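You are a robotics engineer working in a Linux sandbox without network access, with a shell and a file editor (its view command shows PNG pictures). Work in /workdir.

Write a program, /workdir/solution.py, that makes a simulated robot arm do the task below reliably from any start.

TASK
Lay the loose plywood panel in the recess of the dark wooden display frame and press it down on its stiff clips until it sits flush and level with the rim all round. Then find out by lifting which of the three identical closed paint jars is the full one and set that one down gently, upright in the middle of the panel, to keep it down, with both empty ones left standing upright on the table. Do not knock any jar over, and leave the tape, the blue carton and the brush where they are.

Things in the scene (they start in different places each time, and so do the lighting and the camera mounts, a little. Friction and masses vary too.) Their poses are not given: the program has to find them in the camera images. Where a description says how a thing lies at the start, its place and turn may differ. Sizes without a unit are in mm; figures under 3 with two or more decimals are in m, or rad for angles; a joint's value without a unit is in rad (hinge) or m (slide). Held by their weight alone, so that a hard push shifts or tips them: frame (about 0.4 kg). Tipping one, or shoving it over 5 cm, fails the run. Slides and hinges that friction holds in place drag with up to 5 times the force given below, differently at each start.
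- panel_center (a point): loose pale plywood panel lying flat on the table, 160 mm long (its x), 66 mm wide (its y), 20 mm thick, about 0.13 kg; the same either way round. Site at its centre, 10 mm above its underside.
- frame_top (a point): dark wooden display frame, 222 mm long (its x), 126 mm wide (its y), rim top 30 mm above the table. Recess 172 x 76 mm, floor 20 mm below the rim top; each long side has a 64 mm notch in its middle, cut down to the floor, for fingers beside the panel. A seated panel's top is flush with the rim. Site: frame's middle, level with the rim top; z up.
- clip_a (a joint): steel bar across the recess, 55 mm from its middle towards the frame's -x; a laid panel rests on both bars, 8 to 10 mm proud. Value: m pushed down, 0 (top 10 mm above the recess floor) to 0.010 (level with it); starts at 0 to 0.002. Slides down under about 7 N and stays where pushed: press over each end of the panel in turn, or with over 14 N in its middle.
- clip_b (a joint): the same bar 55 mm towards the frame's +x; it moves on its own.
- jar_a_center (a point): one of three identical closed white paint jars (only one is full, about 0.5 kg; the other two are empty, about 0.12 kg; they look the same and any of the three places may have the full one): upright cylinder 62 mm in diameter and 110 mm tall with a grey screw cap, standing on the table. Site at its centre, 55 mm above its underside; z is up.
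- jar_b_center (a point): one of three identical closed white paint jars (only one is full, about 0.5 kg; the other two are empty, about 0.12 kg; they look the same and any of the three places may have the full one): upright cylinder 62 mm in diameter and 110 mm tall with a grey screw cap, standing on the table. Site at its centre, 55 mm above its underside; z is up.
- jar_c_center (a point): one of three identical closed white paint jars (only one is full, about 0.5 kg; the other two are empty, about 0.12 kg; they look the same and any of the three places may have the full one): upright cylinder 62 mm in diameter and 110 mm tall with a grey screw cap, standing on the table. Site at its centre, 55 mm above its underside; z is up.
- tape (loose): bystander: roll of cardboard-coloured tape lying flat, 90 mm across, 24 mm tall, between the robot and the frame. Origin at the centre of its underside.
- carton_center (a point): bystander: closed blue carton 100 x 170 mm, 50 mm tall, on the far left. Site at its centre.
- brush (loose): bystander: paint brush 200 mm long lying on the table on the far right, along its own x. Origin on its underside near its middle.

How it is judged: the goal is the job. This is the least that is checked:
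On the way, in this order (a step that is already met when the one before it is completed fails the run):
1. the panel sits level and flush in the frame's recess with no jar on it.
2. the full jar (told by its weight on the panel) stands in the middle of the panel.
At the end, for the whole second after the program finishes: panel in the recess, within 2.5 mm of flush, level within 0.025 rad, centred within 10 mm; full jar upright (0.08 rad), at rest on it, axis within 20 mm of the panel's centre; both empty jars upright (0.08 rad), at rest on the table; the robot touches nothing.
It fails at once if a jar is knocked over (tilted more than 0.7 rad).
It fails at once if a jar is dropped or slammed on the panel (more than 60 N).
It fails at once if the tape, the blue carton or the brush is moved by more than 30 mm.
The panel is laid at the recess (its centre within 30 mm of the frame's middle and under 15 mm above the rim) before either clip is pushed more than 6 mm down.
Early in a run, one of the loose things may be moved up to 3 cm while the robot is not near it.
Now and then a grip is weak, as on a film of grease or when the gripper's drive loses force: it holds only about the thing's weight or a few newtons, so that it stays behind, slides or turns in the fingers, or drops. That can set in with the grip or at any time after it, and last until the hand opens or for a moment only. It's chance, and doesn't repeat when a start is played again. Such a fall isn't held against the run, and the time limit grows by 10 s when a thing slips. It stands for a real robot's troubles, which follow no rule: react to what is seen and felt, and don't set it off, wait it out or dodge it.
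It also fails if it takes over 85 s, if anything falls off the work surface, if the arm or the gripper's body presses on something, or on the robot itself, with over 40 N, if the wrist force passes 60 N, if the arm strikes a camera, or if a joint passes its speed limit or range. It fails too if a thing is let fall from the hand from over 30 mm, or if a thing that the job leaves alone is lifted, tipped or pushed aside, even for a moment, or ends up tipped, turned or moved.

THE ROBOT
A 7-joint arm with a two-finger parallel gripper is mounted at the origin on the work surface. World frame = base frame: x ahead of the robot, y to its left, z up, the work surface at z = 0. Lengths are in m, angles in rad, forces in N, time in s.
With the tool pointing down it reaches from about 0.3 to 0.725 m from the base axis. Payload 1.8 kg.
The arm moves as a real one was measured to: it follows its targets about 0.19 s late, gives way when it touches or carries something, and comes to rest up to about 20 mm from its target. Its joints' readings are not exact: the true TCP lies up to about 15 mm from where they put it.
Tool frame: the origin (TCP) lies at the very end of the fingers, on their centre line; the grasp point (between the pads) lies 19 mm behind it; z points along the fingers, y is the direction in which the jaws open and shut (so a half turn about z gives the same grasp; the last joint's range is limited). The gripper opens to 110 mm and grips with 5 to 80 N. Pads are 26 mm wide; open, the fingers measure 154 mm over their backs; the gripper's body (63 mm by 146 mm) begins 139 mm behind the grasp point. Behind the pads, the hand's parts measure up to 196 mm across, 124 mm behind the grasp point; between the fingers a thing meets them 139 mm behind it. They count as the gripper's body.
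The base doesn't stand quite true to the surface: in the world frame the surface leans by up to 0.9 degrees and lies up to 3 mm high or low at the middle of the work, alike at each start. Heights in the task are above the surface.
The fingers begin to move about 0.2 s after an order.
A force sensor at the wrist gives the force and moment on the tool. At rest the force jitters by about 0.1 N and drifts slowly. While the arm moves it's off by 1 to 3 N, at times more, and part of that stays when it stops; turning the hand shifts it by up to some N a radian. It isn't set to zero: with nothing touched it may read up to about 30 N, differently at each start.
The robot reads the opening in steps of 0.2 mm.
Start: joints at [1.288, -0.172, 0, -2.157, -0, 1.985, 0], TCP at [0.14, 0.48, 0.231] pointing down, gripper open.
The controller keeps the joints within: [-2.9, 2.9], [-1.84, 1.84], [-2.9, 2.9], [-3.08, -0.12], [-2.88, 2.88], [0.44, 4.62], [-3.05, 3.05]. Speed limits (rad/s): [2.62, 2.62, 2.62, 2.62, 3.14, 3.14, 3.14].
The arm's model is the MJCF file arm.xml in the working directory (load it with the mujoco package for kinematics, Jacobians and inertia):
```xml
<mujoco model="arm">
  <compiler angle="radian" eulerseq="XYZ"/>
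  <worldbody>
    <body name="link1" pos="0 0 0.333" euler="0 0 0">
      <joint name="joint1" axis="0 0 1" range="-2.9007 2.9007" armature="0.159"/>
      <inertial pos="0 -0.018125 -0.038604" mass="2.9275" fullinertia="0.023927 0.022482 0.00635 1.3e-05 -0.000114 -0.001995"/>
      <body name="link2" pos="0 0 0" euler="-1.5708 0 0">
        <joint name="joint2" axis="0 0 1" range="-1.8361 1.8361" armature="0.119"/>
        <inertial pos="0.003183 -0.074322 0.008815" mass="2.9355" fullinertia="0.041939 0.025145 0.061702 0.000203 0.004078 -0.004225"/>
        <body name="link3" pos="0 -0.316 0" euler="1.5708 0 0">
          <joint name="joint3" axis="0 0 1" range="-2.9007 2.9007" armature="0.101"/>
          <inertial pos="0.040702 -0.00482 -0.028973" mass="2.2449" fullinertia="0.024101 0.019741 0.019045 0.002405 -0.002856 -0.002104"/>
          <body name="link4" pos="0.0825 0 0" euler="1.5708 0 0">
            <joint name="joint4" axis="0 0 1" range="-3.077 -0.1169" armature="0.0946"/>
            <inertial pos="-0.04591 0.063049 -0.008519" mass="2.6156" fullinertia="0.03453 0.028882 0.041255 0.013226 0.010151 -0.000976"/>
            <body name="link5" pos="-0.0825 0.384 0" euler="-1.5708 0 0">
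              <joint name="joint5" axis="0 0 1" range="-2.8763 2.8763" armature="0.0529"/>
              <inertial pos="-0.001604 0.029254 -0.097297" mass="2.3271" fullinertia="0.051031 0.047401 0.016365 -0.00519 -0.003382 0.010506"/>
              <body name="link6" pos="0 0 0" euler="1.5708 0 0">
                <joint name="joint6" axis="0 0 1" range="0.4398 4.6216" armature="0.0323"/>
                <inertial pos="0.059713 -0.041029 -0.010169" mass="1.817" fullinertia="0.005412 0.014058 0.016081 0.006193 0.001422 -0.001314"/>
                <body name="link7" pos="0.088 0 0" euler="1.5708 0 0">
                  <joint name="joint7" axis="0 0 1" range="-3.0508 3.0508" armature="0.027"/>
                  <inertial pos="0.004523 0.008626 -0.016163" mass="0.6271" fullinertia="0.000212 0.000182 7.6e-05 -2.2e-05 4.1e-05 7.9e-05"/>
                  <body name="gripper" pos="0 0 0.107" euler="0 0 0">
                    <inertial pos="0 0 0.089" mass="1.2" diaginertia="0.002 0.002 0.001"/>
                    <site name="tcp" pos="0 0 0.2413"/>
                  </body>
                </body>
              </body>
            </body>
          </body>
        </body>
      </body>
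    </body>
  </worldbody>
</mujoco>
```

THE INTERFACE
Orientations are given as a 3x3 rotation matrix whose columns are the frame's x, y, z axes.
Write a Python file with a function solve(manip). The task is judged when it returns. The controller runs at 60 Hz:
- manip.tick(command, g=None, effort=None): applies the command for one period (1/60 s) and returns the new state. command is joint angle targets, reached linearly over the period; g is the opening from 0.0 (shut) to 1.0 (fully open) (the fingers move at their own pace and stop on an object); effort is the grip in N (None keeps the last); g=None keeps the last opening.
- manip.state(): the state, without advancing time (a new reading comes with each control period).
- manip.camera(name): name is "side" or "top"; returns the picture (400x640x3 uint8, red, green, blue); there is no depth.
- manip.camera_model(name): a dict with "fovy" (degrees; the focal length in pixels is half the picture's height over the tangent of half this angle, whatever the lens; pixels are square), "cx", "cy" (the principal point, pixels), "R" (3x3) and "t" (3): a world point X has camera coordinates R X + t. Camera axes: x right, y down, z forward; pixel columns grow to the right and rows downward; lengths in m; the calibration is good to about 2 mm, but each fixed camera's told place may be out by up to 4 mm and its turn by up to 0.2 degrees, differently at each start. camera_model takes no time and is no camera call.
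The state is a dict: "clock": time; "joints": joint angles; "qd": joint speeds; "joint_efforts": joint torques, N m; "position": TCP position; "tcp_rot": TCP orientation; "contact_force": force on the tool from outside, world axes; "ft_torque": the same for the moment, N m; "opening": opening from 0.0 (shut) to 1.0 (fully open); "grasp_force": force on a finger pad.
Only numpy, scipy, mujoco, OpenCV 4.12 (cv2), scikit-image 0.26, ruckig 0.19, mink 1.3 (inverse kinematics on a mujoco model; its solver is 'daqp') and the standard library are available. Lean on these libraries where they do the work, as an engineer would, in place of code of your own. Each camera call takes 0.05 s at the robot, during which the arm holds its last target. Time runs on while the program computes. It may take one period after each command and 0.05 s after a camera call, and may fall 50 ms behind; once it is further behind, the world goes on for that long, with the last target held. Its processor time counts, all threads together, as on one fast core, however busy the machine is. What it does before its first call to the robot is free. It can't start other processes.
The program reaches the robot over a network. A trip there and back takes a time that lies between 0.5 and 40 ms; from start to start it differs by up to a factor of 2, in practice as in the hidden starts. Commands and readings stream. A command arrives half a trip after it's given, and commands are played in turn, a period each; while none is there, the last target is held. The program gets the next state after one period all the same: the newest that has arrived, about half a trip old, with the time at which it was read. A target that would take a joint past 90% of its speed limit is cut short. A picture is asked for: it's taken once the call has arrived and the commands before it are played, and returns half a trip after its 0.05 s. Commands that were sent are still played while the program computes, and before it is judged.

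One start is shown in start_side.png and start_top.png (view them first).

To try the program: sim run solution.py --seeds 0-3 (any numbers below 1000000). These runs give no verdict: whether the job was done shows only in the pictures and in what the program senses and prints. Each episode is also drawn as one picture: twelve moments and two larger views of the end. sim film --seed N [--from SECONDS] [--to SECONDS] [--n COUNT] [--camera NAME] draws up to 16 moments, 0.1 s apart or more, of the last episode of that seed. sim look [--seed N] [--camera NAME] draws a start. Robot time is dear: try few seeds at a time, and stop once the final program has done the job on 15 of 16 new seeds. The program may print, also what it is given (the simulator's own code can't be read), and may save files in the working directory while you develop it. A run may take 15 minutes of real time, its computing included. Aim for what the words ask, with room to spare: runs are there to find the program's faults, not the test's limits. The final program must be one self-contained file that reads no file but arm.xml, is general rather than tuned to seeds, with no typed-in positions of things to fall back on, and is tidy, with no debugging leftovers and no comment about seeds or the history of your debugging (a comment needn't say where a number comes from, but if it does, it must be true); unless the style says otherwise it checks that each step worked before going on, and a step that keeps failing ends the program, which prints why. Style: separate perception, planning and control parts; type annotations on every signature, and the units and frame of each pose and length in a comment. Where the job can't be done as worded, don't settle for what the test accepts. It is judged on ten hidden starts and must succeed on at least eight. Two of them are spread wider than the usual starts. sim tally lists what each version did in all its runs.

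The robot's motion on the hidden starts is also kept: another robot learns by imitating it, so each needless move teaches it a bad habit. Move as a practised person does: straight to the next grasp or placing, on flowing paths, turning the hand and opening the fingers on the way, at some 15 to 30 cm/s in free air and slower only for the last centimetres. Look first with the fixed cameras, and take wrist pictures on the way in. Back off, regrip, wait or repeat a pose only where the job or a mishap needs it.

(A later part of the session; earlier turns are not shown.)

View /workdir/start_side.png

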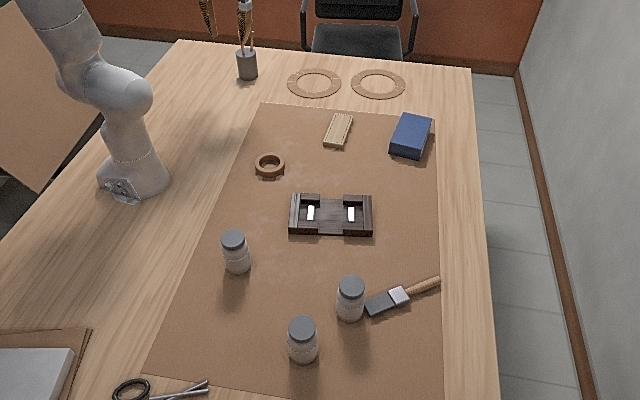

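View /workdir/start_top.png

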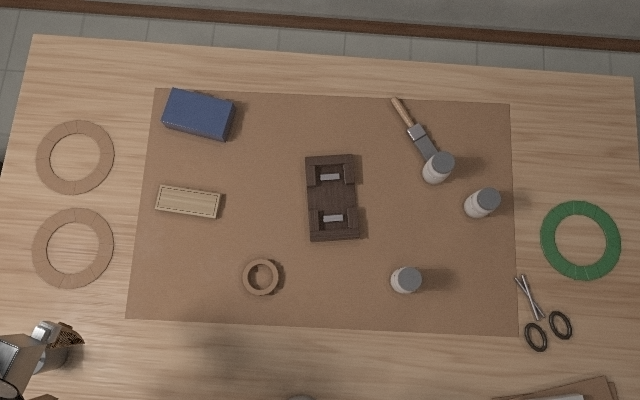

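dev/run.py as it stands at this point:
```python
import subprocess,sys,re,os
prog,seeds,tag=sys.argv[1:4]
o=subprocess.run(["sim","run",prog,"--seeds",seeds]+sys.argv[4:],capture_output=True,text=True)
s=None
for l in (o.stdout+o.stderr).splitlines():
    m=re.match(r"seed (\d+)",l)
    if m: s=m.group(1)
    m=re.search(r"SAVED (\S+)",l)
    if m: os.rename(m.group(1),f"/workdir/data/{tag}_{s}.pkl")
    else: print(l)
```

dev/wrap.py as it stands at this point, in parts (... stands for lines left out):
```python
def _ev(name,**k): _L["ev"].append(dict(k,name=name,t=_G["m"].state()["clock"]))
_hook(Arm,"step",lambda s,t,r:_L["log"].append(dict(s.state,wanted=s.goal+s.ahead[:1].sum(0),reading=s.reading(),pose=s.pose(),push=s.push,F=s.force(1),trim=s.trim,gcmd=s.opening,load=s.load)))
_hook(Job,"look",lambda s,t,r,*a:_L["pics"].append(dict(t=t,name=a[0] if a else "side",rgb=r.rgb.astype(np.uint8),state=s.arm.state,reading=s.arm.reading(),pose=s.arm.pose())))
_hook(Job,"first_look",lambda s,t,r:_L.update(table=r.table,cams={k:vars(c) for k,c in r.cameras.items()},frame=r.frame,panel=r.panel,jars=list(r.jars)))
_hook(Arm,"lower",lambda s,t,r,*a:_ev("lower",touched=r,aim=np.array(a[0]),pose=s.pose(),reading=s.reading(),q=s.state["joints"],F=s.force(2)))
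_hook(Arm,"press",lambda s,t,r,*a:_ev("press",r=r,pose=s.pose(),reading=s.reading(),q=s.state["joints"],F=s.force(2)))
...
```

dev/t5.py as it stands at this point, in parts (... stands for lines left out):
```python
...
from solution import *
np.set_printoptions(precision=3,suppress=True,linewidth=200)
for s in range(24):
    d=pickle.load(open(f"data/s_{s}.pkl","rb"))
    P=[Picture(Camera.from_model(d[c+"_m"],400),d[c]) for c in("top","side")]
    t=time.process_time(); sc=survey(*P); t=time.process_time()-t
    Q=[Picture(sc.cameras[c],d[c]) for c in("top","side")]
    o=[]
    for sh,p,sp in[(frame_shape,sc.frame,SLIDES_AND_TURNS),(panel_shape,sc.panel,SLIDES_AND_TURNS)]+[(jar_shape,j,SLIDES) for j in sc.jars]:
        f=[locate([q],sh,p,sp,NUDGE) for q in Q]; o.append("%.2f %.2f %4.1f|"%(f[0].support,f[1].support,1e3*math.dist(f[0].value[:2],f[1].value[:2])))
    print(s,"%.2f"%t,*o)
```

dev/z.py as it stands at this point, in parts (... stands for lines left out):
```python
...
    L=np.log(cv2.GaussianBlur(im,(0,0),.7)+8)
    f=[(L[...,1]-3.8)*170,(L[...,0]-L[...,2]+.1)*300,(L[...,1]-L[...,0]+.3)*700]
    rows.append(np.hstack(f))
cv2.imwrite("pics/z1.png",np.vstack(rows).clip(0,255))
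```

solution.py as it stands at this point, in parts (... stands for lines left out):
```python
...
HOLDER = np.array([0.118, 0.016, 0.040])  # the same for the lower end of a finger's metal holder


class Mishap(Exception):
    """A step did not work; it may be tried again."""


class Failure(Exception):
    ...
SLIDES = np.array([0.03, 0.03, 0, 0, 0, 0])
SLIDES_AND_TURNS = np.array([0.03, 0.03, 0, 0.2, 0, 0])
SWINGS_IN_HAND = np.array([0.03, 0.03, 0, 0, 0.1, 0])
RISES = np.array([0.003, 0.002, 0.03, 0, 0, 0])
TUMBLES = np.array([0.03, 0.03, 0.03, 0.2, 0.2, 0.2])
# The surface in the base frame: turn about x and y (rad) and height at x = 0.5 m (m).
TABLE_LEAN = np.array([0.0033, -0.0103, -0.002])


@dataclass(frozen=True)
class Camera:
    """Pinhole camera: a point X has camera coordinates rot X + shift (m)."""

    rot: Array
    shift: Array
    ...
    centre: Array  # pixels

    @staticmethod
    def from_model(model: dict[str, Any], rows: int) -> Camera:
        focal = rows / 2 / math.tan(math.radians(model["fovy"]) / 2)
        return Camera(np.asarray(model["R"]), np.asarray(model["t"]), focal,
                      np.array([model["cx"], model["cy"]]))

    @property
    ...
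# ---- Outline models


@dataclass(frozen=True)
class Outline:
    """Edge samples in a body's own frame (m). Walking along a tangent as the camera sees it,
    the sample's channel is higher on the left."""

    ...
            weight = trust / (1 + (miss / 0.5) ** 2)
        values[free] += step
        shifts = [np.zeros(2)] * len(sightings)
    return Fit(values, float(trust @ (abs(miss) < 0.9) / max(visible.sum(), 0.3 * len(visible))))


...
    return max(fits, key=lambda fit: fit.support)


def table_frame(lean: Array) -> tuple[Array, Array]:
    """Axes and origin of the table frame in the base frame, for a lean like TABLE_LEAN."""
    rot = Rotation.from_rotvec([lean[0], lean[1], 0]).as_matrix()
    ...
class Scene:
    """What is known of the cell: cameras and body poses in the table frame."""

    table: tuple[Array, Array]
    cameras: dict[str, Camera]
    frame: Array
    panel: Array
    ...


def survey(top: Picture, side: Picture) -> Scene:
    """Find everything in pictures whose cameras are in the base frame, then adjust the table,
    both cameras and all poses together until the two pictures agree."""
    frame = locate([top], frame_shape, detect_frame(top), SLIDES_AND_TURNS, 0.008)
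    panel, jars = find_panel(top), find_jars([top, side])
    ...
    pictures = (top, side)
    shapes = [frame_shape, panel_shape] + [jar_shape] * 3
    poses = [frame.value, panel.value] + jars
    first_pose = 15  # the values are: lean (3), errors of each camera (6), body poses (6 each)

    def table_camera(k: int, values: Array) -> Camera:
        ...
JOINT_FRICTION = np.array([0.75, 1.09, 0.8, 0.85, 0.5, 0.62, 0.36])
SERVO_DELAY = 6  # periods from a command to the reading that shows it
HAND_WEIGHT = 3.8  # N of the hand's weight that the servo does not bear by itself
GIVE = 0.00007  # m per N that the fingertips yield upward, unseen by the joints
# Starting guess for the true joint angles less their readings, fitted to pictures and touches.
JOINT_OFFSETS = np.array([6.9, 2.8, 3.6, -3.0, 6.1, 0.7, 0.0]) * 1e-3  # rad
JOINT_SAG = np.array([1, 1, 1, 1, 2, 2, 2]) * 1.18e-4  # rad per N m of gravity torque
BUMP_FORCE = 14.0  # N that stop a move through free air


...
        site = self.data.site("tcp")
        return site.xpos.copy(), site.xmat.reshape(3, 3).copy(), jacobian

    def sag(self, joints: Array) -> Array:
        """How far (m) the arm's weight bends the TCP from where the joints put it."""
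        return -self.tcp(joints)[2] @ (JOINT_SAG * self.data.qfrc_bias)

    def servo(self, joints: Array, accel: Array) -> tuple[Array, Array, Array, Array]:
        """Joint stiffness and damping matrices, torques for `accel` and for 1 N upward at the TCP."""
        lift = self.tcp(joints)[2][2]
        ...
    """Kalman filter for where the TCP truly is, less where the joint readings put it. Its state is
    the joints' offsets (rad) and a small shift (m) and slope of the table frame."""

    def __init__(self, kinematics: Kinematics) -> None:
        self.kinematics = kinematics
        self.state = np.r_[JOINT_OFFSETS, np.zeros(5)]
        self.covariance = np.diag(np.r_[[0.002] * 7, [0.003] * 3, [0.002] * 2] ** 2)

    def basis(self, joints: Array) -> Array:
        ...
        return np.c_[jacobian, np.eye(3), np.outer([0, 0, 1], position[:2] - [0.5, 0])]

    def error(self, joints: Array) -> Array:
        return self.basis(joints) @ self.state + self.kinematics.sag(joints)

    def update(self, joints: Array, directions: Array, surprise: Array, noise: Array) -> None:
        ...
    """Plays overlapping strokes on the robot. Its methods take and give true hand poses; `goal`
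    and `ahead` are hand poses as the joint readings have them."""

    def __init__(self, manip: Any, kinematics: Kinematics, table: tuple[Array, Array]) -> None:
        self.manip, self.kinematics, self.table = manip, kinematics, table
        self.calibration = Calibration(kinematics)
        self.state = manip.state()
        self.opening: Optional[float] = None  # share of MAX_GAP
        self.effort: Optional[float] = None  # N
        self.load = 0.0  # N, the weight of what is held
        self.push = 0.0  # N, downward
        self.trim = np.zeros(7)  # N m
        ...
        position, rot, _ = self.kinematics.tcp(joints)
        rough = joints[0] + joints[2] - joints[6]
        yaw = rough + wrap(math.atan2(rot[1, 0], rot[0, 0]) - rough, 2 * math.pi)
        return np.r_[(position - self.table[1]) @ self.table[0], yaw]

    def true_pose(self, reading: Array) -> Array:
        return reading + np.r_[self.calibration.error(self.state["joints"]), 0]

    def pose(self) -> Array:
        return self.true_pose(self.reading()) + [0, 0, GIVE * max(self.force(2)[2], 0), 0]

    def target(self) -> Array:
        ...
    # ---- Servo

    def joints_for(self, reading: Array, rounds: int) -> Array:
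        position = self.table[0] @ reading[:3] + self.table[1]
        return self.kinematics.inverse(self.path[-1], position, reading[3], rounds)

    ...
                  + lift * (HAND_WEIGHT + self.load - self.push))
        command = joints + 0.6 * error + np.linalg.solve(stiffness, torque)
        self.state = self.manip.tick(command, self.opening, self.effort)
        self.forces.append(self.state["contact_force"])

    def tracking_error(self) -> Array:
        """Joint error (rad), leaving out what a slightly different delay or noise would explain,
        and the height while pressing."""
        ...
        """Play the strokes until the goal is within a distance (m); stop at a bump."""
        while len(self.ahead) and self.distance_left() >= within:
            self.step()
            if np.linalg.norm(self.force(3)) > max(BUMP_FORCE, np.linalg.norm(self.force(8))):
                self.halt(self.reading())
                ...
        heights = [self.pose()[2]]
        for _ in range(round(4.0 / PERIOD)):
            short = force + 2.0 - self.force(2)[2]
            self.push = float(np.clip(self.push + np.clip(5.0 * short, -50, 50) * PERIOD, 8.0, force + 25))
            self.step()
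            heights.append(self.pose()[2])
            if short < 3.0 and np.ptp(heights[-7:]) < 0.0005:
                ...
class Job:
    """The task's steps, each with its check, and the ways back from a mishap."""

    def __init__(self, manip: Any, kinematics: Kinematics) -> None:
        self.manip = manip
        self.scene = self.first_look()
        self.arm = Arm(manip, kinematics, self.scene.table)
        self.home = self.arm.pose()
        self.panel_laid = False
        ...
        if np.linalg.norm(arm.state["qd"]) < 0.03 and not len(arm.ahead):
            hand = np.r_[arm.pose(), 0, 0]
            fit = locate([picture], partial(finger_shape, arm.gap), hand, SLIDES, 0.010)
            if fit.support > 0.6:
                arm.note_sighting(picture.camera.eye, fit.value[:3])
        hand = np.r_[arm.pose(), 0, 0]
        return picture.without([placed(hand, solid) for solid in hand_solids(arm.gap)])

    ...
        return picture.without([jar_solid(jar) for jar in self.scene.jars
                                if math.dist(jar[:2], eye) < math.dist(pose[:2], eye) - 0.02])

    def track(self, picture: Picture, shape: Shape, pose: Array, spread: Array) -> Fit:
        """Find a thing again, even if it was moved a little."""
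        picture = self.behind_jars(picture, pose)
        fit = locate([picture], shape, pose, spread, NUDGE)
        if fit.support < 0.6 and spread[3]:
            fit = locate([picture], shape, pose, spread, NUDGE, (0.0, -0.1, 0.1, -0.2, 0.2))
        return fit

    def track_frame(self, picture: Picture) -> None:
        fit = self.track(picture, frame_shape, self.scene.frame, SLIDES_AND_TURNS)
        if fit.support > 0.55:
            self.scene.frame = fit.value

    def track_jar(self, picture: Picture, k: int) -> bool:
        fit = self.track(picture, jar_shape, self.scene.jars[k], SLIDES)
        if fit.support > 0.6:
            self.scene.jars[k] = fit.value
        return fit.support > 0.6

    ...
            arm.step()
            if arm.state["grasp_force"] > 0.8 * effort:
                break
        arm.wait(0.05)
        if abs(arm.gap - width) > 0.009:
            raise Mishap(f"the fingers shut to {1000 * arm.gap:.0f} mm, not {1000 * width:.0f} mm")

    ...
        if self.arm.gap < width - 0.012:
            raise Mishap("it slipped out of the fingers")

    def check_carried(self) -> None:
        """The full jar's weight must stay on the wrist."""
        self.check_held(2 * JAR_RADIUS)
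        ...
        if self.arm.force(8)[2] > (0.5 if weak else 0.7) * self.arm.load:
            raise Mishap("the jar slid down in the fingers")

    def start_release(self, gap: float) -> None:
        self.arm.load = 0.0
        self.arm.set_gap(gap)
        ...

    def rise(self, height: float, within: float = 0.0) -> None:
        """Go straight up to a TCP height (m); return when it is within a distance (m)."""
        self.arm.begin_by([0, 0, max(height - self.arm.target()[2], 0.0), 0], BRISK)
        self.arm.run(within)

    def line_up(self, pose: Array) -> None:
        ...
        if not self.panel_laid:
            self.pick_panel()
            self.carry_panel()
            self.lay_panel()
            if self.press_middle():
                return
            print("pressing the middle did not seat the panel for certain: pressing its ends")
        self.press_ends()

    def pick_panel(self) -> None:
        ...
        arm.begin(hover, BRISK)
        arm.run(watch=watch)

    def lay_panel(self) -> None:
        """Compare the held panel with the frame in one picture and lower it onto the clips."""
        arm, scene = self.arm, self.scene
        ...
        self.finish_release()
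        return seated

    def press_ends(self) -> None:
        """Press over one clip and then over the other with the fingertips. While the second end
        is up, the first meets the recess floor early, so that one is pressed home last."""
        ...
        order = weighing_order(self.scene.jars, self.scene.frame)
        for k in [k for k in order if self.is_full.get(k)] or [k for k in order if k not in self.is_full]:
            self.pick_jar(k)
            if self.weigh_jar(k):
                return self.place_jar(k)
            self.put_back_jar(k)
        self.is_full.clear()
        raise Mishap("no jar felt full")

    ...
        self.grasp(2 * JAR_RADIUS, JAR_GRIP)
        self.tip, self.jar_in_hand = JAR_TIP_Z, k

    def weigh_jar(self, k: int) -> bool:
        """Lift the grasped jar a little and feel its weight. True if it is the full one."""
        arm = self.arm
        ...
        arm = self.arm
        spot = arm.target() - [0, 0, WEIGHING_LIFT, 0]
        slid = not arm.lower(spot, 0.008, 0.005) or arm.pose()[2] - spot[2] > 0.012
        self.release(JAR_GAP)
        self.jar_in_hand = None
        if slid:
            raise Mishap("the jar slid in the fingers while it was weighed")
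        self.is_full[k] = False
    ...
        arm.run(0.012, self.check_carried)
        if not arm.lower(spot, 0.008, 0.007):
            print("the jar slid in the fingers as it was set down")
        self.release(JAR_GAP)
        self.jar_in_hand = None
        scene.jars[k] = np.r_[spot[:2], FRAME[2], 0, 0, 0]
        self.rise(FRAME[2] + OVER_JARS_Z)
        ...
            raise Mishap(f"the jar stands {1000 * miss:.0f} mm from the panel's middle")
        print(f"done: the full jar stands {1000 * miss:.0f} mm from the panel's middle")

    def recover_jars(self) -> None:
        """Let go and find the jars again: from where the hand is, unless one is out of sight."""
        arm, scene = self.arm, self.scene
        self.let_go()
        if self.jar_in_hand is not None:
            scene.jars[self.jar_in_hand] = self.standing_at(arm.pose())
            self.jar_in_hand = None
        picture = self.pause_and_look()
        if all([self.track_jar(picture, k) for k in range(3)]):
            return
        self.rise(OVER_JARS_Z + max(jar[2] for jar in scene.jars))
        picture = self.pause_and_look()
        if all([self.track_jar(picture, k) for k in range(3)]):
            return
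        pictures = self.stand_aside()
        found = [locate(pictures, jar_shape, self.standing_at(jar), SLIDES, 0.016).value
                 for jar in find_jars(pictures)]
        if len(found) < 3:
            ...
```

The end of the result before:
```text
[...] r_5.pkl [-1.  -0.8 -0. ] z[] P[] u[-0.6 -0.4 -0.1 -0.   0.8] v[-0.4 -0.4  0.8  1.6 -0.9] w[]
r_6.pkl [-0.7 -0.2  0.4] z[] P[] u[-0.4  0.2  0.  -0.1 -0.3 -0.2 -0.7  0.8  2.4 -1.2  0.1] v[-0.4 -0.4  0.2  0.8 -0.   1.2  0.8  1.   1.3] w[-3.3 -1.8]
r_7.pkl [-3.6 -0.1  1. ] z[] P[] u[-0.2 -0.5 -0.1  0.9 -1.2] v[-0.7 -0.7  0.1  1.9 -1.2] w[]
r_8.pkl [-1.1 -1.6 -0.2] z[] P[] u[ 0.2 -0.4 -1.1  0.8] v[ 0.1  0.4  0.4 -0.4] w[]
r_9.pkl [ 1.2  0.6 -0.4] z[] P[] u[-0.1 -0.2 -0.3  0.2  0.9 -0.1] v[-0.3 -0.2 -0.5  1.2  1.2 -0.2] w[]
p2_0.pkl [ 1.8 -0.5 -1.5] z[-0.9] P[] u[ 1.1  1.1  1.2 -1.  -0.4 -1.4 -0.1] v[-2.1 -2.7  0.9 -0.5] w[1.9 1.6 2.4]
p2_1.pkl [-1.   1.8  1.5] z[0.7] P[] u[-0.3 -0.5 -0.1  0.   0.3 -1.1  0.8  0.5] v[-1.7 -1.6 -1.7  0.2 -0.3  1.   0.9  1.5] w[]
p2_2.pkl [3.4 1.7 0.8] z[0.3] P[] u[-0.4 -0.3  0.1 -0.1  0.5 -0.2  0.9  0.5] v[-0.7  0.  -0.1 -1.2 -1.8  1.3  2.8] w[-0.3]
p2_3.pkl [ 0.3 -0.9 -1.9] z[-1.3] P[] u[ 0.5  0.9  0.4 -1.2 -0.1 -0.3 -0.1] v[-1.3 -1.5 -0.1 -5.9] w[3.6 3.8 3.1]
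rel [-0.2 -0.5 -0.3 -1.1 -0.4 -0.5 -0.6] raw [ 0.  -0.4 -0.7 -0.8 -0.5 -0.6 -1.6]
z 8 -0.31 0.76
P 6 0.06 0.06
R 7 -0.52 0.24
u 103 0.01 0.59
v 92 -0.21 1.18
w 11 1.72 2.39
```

```bash
cd /workdir; python - <<'E'
s=open("solution.py").read()
def rep(a,b):
    global s
    assert s.count(a)==1,(s.count(a),a); s=s.replace(a,b)
def cut(a,b,new):
    global s
    i=s.index(a); j=s.index(b,i); s=s[:i]+new+s[j:]
# fixed table frame
cut("# The surface in the base frame","\n\n@dataclass(frozen=True)\nclass Camera","")
rep('''

class Mishap(''','''# The table frame in the base frame: the lean is the same at every start and was measured with
# the cameras.
TABLE_AXES = Rotation.from_rotvec([0.0033, -0.0103, 0.0]).as_matrix()
TABLE_ORIGIN = np.array([0.0, 0.0, -0.0071])


class Mishap(''')
rep('''    def from_model(model: dict[str, Any], rows: int) -> Camera:
''','''    def from_model(model: dict[str, Any], rows: int) -> Camera:
        """The camera as the robot tells it, for points in the table frame."""
''')
rep('''np.array([model["cx"], model["cy"]]))''','''np.array([model["cx"], model["cy"]])).reframed(TABLE_AXES, TABLE_ORIGIN)''')
cut("def table_frame(","@dataclass\nclass Scene","")
rep("    table: tuple[Array, Array]\n    cameras","    cameras")
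rep('''    """Find everything in pictures whose cameras are in the base frame, then adjust the table,
    both cameras and all poses together until the two pictures agree."""''','''    """Find everything, then adjust both cameras and all poses together until the pictures agree."""''')
cut("    first_pose = 15","\n\n# =====",'''
    def body_camera(view: int, body: int, values: Array) -> Camera:
        """The values come in sixes: the errors of the two cameras, then the body poses."""
        sixes = values.reshape(-1, 6)
        return pictures[view].camera.nudged(sixes[view]).for_body(sixes[2 + body])

    sightings = [Sighting(picture, shape(picture.camera.for_body(pose)), partial(body_camera, view, body))
                 for view, picture in enumerate(pictures) for body, (shape, pose) in enumerate(zip(shapes, poses))]
    spread = np.concatenate([CAMERA_ERROR] * 2 + [SLIDES_AND_TURNS] * 2 + [SLIDES] * 3)
    found = list(fit_edges(sightings, np.concatenate([np.zeros(12)] + poses), spread, 4).value.reshape(-1, 6))
    cameras = {"top": top.camera.nudged(found[0]), "side": side.camera.nudged(found[1])}
    return Scene(cameras, found[2], found[3], found[4:])
''')
rep("RISES = np.array([0.003, 0.002, 0.03, 0, 0, 0])\n","STAYS = np.array([0.0003, 0.0003, 0, 0, 0, 0])\n")
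rep("TUMBLES = np.array([0.03, 0.03, 0.03, 0.2, 0.2, 0.2])\n","TUMBLES = np.array([0.03, 0.03, 0.03, 0.2, 0.2, 0.2])\nCAMERA_ERROR = np.full(6, 0.002)  # the same for a camera's told place and turn\n")
rep("max(visible.sum(), 0.3 * len(visible))","max(visible.sum(), 0.4 * len(visible))")
rep("kinematics: Kinematics, table: tuple[Array, Array]) -> None:\n        self.manip, self.kinematics, self.table = manip, kinematics, table","kinematics: Kinematics) -> None:\n        self.manip, self.kinematics = manip, kinematics")
rep("(position - self.table[1]) @ self.table[0]","(position - TABLE_ORIGIN) @ TABLE_AXES")
rep("self.table[0] @ reading[:3] + self.table[1]","TABLE_AXES @ reading[:3] + TABLE_ORIGIN")
rep("Arm(manip, kinematics, self.scene.table)","Arm(manip, kinematics)")
# calibration
cut("# Starting guess for the true","BUMP_FORCE","""# Starting state of Calibration, fitted to pictures of the fingers and to touches.
ARM_ERRORS = np.array([6.5, 6.9, 3.9, -5.4, 7.5, -2.1, 0.0, 0.0, 0.0, -1.9, 0.0, 1.4]) * 1e-3
""")
cut("    def sag(self","    def servo(self","")
rep(" + self.kinematics.sag(joints)","")
rep("np.r_[JOINT_OFFSETS, np.zeros(5)]","ARM_ERRORS.copy()")
rep("np.r_[[0.002] * 7, [0.003] * 3, [0.002] * 2]","np.r_[[0.0015] * 7, 0.003, 0.003, 0.0015, 0.001, 0.001]")
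rep("GIVE = 0.00007","GIVE = 0.00005")
rep("""            self.push = float(np.clip(self.push + np.clip(5.0 * short, -50, 50) * PERIOD, 8.0, force + 25))
""","""            sinking = np.ptp(heights[-3:]) > 0.0005
            rate = np.clip(5.0 * short, -50, 15 if sinking else 50)  # N/s
            self.push = float(np.clip(self.push + rate * PERIOD, 8.0, force + 25))
""")
rep("        self.load = 0.0  # N, the weight","        self.least_grip = 0.0  # N, the lowest pad force since the last grasp\n        self.load = 0.0  # N, the weight")
rep('''        self.forces.append(self.state["contact_force"])
''','''        self.forces.append(self.state["contact_force"])
        self.least_grip = min(self.least_grip, self.state["grasp_force"])
''')
rep('''        arm.wait(0.05)
        if abs(arm.gap''','''        arm.least_grip = arm.state["grasp_force"]
        arm.wait(0.05)
        if abs(arm.gap''')
cut("    def track(self","    def track_frame",'''    def track(self, picture: Picture, shape: Shape, pose: Array, spread: Array) -> Fit:
        """Find a thing again: where it was, unless it is seen clearly better a little way off."""
        picture = self.behind_jars(picture, pose)
        near = locate([picture], shape, pose, spread, 0.004)
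        if near.support > 0.85:
            return near
        turns = (0.0, -0.1, 0.1, -0.2, 0.2) if spread[3] and near.support < 0.6 else (0.0,)
        far = locate([picture], shape, pose, spread, NUDGE, turns)
        return far if far.support > max(near.support + 0.1, 0.62) else near

''')
rep('''        if fit.support > 0.6:
            self.scene.jars[k] = fit.value
        return fit.support > 0.6''','''        if fit.support > 0.55:
            self.scene.jars[k] = fit.value
        return fit.support > 0.55''')
cut("    def check_carried","    def start_release",'''    def check_hanging(self, share: float) -> None:
        """The jar's weight must be on the wrist, all but this share of it."""
        self.check_held(2 * JAR_RADIUS)
        if self.arm.force(8)[2] > share * self.arm.load:
            raise Mishap("the jar slid down in the fingers")

    def check_firm(self) -> None:
        self.check_hanging(0.7)
        if self.arm.least_grip < 0.5 * JAR_GRIP:
            raise Mishap("the grip on the jar gave way")

''')
cut("    def lay_panel","    def press_ends",'''    def lay_panel(self) -> bool:
        """Compare the held panel with the frame in one picture and lower it onto the clips.
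        True if the hand felt it arrive."""
        arm, scene = self.arm, self.scene
        for earlier_tries in range(2):
            picture = self.pause_and_look()
            panel = self.locate_held_panel(picture, bool(earlier_tries))
            self.track_frame(picture.without([panel_solid(panel)]))
            miss = scene.frame - panel
            laid = arm.pose() + [miss[0], miss[1], CLIP_Z - panel[2], wrap(miss[3], math.pi)]
            self.line_up(laid)
            touched = arm.lower(laid, 0.006, 0.008)
            self.check_held(PANEL[1])
            if arm.pose()[2] - laid[2] < 0.006:
                return touched
            print("the panel stopped above the clips")
            self.rise(arm.target()[2] + 0.008)
        raise Mishap("the panel does not go into the recess")

    def locate_held_panel(self, picture: Picture, may_have_slid: bool) -> Array:
        """Body pose of the held panel. One picture gives only a line of sight to it: the panel is
        at the height at which it was grasped or, if it slid, where that line is between the jaws."""
        hand = self.arm.pose()
        held = np.r_[hand - [0, 0, self.tip, 0], 0, 0]
        fit = locate([self.behind_jars(picture, held)], raised_panel_shape, held, SWINGS_IN_HAND, 0.018)
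        if fit.support < 0.5:
            raise Mishap("the panel has shifted in the fingers")
        panel, jaws = fit.value, rot_z(hand[3])[:, 1]
        sight = panel[:3] - picture.camera.eye
        if abs(sight @ jaws) > 0.4 * np.linalg.norm(sight):
            slide = sight * ((hand[:3] - panel[:3]) @ jaws) / (sight @ jaws)
            if may_have_slid or slide[2] < -0.003:
                panel[:3] += slide
                self.tip -= slide[2]
        return panel

    def press_middle(self) -> bool:
        """Press the laid panel down while still holding it. True if both clips went down."""
        touch, bottom = self.arm.press(PRESS_FORCE)
        print(f"pressed in its middle, the panel sank {1000 * (touch - bottom):.1f} mm")
        return CLIP_TRAVEL[0] < touch - bottom < CLIP_TRAVEL[1] and self.arm.least_grip > 0.5 * PANEL_GRIP

''')
rep('''            self.lay_panel()
            if self.press_middle():
                return
            print("pressing the middle did not seat the panel for certain: pressing its ends")
''','''            pressed = self.lay_panel() and self.press_middle()
            self.start_release(PANEL[1] + 0.016)
            seated = pressed and self.looks_seated()
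            self.finish_release()
            if seated:
                return
            print("the panel is not seated for certain: pressing its ends")
''')
rep('''            if self.weigh_jar(k):
                return self.place_jar(k)
            self.put_back_jar(k)
''','''            weight, seen_lifted = self.weigh_jar(k)
            if weight > DIVIDING_WEIGHT:
                self.is_full[k] = True
                return self.place_jar(k)
            felt_lifted = self.put_back_jar()
            if not (seen_lifted or felt_lifted):
                raise Mishap("the jar may not have left the table")
            self.is_full[k] = False
''')
cut("    def weigh_jar","        self.release(JAR_GAP)\n        self.jar_in_hand = None\n        scene.jars[k] = np.r_[spot",'''    def weigh_jar(self, k: int) -> tuple[float, bool]:
        """Lift the grasped jar a little. Return its weight (N) and whether it is seen in the air."""
        arm = self.arm
        arm.load = DIVIDING_WEIGHT
        arm.begin_by([0, 0, WEIGHING_LIFT, 0], BRISK)
        arm.run(watch=partial(self.check_held, 2 * JAR_RADIUS))
        arm.wait(0.08)
        picture = self.look_past_hand()
        self.track_standing_jars(picture)
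        arm.wait(0.17)
        weight = float(-arm.force(10)[2])
        arm.load = max(weight, 0.5)
        arm.zero_force(10)
        print(f"jar {k + 1} pulls with {weight:.1f} N")
        jar, hand = self.scene.jars[k], arm.pose()
        picture = self.behind_jars(picture, jar)
        standing, lifted = (locate([picture], jar_shape, np.r_[hand[:2], z, 0, 0, 0], STAYS, 0.0).support
                            for z in (jar[2], hand[2] - self.tip))
        if standing > lifted + 0.2 or arm.least_grip < 0.5 * JAR_GRIP:
            raise Mishap("the grip on the jar was too weak to weigh it")
        return weight, lifted > max(standing + 0.15, 0.45)

    def put_back_jar(self) -> bool:
        """True if the jar met the table at the height of the grasp, so that it did hang in the air."""
        arm = self.arm
        spot = arm.target() - [0, 0, WEIGHING_LIFT, 0]
        as_grasped = arm.lower(spot, 0.005, 0.005) and arm.pose()[2] - spot[2] < 0.012
        self.release(JAR_GAP)
        self.jar_in_hand = None
        return as_grasped

    def carry_jar(self, k: int, spot: Array, extra: float, watch: Callable[[], None]) -> None:
        """Carry the lifted jar to above a hand pose: low and round the others if that can be done,
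        and `extra` (m) higher than usual."""
        arm, jars = self.arm, self.scene.jars
        hand = arm.target()
        bow = carry_bow(hand, spot, jars[:k] + jars[k + 1:])
        height = (JAR_CARRY_Z if bow is not None else JAR_HEIGHT + 0.02) + self.tip + extra
        arm.begin_by([0, 0, max(height - hand[2], 0.0), 0], BRISK)
        arm.run(0.005 if extra else 0.022, watch)
        arm.begin([*spot[:2], arm.target()[2], spot[3]], JAR_CARRY_SPEED, bow)
        arm.run(0.015, watch)

    def place_jar(self, k: int) -> None:
        """Stand the lifted jar in the middle of the panel, draw the hand clear and check."""
        arm, scene = self.arm, self.scene
        spot = np.r_[scene.panel[:2], FRAME[2] + self.tip, arm.target()[3]]
        margin = 0.016
        try:
            self.carry_jar(k, spot, 0.0, self.check_firm)
        except Mishap as mishap:
            arm.brake()
            self.check_hanging(0.35)
            print(f"{mishap}, but it still hangs: carrying it higher")
            self.carry_jar(k, spot, 0.035, partial(self.check_hanging, 0.7))
            margin += 0.035
        if not arm.lower(spot, 0.006, margin):
            print("the jar slid in the fingers as it was set down")
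''')
cut("    def recover_jars","        pictures = self.stand_aside()\n        found",'''    def recover_jars(self) -> None:
        """Let go and find the jar again: from where the hand is, unless it is out of sight."""
        arm, scene = self.arm, self.scene
        self.let_go()
        if self.jar_in_hand is not None:
            scene.jars[self.jar_in_hand] = self.standing_at(arm.pose())
            self.jar_in_hand = None
        nearest = int(np.argmin([math.dist(jar[:2], arm.pose()[:2]) for jar in scene.jars]))
        for height in (0.0, OVER_JARS_Z + scene.jars[nearest][2]):
            self.rise(height)
            picture = self.pause_and_look()
            if [self.track_jar(picture, k) for k in range(3)][nearest]:
                return
''')
rep('''        self.arm.begin_by([0, 0, max(height - self.arm.target()[2], 0.0), 0], BRISK)
        self.arm.run(within)''','''        climb = height - self.arm.target()[2]
        if climb > 0.001:
            self.arm.begin_by([0, 0, climb, 0], BRISK)
        self.arm.run(within)''')
rep("    def true_pose(self, reading: Array) -> Array:\n        return reading + np.r_[self.calibration.error(self.state[\"joints\"]), 0]\n\n","")
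rep("        return self.true_pose(self.reading()) + [0, 0, GIVE * max(self.force(2)[2], 0), 0]","""        error = self.calibration.error(self.state["joints"]) + [0, 0, GIVE * max(self.force(2)[2], 0)]
        return self.reading() + np.r_[error, 0]""")
open("solution.py","w").write(s)
w=open("dev/wrap.py").read().replace("table=r.table","table=(TABLE_AXES,TABLE_ORIGIN)")
open("dev/wrap.py","w").write(w)
E
mv data/r_* data/old/; python dev/run.py dev/probe0.py 100-179 s | grep -c ran
cat > dev/t5.py <<'E'
import sys,pickle,time,glob; sys.path.insert(0,".")
from solution import *
np.set_printoptions(precision=3,suppress=True,linewidth=200)
tiles=[];rows=[]
for s in list(range(24))+list(range(100,180)):
    d=pickle.load(open(f"data/s_{s}.pkl","rb"))
    P=[Picture(Camera.from_model(d[c+"_m"],400),d[c]) for c in("top","side")]
    try: sc=survey(*P)
    except Mishap as m: print(s,m); continue
    Q=[Picture(sc.cameras[c],d[c]) for c in("top","side")]
    o=[];bad=False
    for sh,p,sp in[(frame_shape,sc.frame,SLIDES_AND_TURNS),(panel_shape,sc.panel,SLIDES_AND_TURNS)]+[(jar_shape,j,SLIDES) for j in sc.jars]:
        f=[locate([q],sh,p,sp,NUDGE) for q in Q]; e=1e3*math.dist(f[0].value[:2],f[1].value[:2]); o.append("%.2f %.2f %4.1f|"%(f[0].support,f[1].support,e)); bad|=e>2.5 or min(x.support for x in f)<.66
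    if bad: print(s,*o)
    J=sc.jars
    rows.append([*sc.frame[[0,1,3]],*sc.panel[:2],np.hypot(*sc.panel[:2]),min(math.dist(a,b) for a,b in itertools.combinations(J,2)),clearance(sc.frame,sc.frame[3],FRAME,J),max(np.hypot(*j[:2]) for j in J),min(np.hypot(*j[:2]) for j in J),
       min(clearance(J[k],jar_grasp_yaw(sc.frame[3],J[k],.09,J[:k]+J[k+1:]),(.026,.166),J[:k]+J[k+1:]) for k in range(3)), sum(carry_bow(J[k],sc.frame,J[:k]+J[k+1:]) is None for k in range(3))])
    p=sc.panel; gx,gy=np.meshgrid(np.arange(-.1,.1,.0012),np.arange(.1,-.1,-.0012)); im=cv2.remap(d["top"],Q[0].camera.project(placed(p,np.c_[gx.ravel(),gy.ravel(),0*gx.ravel()+.02])).reshape(*gx.shape,2).astype(np.float32),None,1)
    for sg in(-1,1): cv2.rectangle(im,(83-11,83+sg*36),(83+11,83+sg*54),(255,0,0))
    cv2.putText(im,str(s),(0,12),0,.4,(255,255,255)); tiles.append(im)
print(np.min(rows,0),np.max(rows,0),sep="\n")
while len(tiles)%12: tiles.append(0*im)
cv2.imwrite("pics/z1.png",np.vstack([np.hstack(tiles[r:r+12]) for r in range(0,len(tiles),12)])[...,::-1])
E
python dev/t5.py
```

View /workdir/pics/z1.png

```text
80
10 0.66 0.99  0.9| 1.00 1.00  0.3| 0.78 0.90  0.7| 0.90 0.87  0.6| 0.77 0.78  0.2|
12 0.67 1.00  3.8| 0.87 0.93  0.3| 0.90 1.00  0.2| 0.89 0.97  0.7| 0.76 0.99  0.6|
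16 0.90 0.99  0.8| 0.78 0.72  2.7| 0.74 0.94  0.7| 0.76 0.89  0.4| 0.77 0.94  0.7|
23 0.97 0.80  0.7| 1.00 0.97  0.9| 0.77 0.90  0.6| 0.65 0.92  0.5| 0.72 0.93  0.6|
105 the frame, the panel and three jars are not all in sight
108 the frame, the panel and three jars are not all in sight
127 0.91 1.00  1.2| 1.00 0.92  2.6| 0.87 0.91  0.8| 0.81 0.94  0.5| 0.80 0.90  0.7|
130 the frame, the panel and three jars are not all in sight
133 0.86 0.63  1.5| 1.00 0.89  2.1| 0.84 0.91  0.2| 0.81 0.94  0.8| 0.81 0.76  0.3|
135 0.86 0.83  2.6| 1.00 1.00  0.7| 0.96 0.89  0.6| 0.94 0.78  0.4| 0.81 0.90  0.8|
148 0.90 0.96  0.5| 1.00 0.91  2.7| 0.79 0.99  0.4| 0.81 0.89  0.0| 0.72 0.93  0.5|
156 the frame, the panel and three jars are not all in sight
167 the frame, the panel and three jars are not all in sight
168 0.85 0.97  0.2| 0.70 0.80  4.1| 0.89 0.94  0.6| 0.87 0.90  1.1| 0.88 0.82  0.2|
170 0.88 0.97  1.0| 1.00 0.90  0.9| 0.83 0.92  0.5| 0.74 0.94  0.4| 0.61 0.99  0.6|
178 0.86 0.88  0.6| 0.96 0.96  0.5| 0.84 0.96  0.4| 0.67 0.99  0.5| 0.51 0.93  0.7|
[ 0.463 -0.098 -0.34   0.322  0.186  0.424  0.091  0.029  0.539  0.418  0.02   0.   ]
[0.667 0.165 0.343 0.623 0.455 0.712 0.267 0.296 0.718 0.592 0.152 0.   ]
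```

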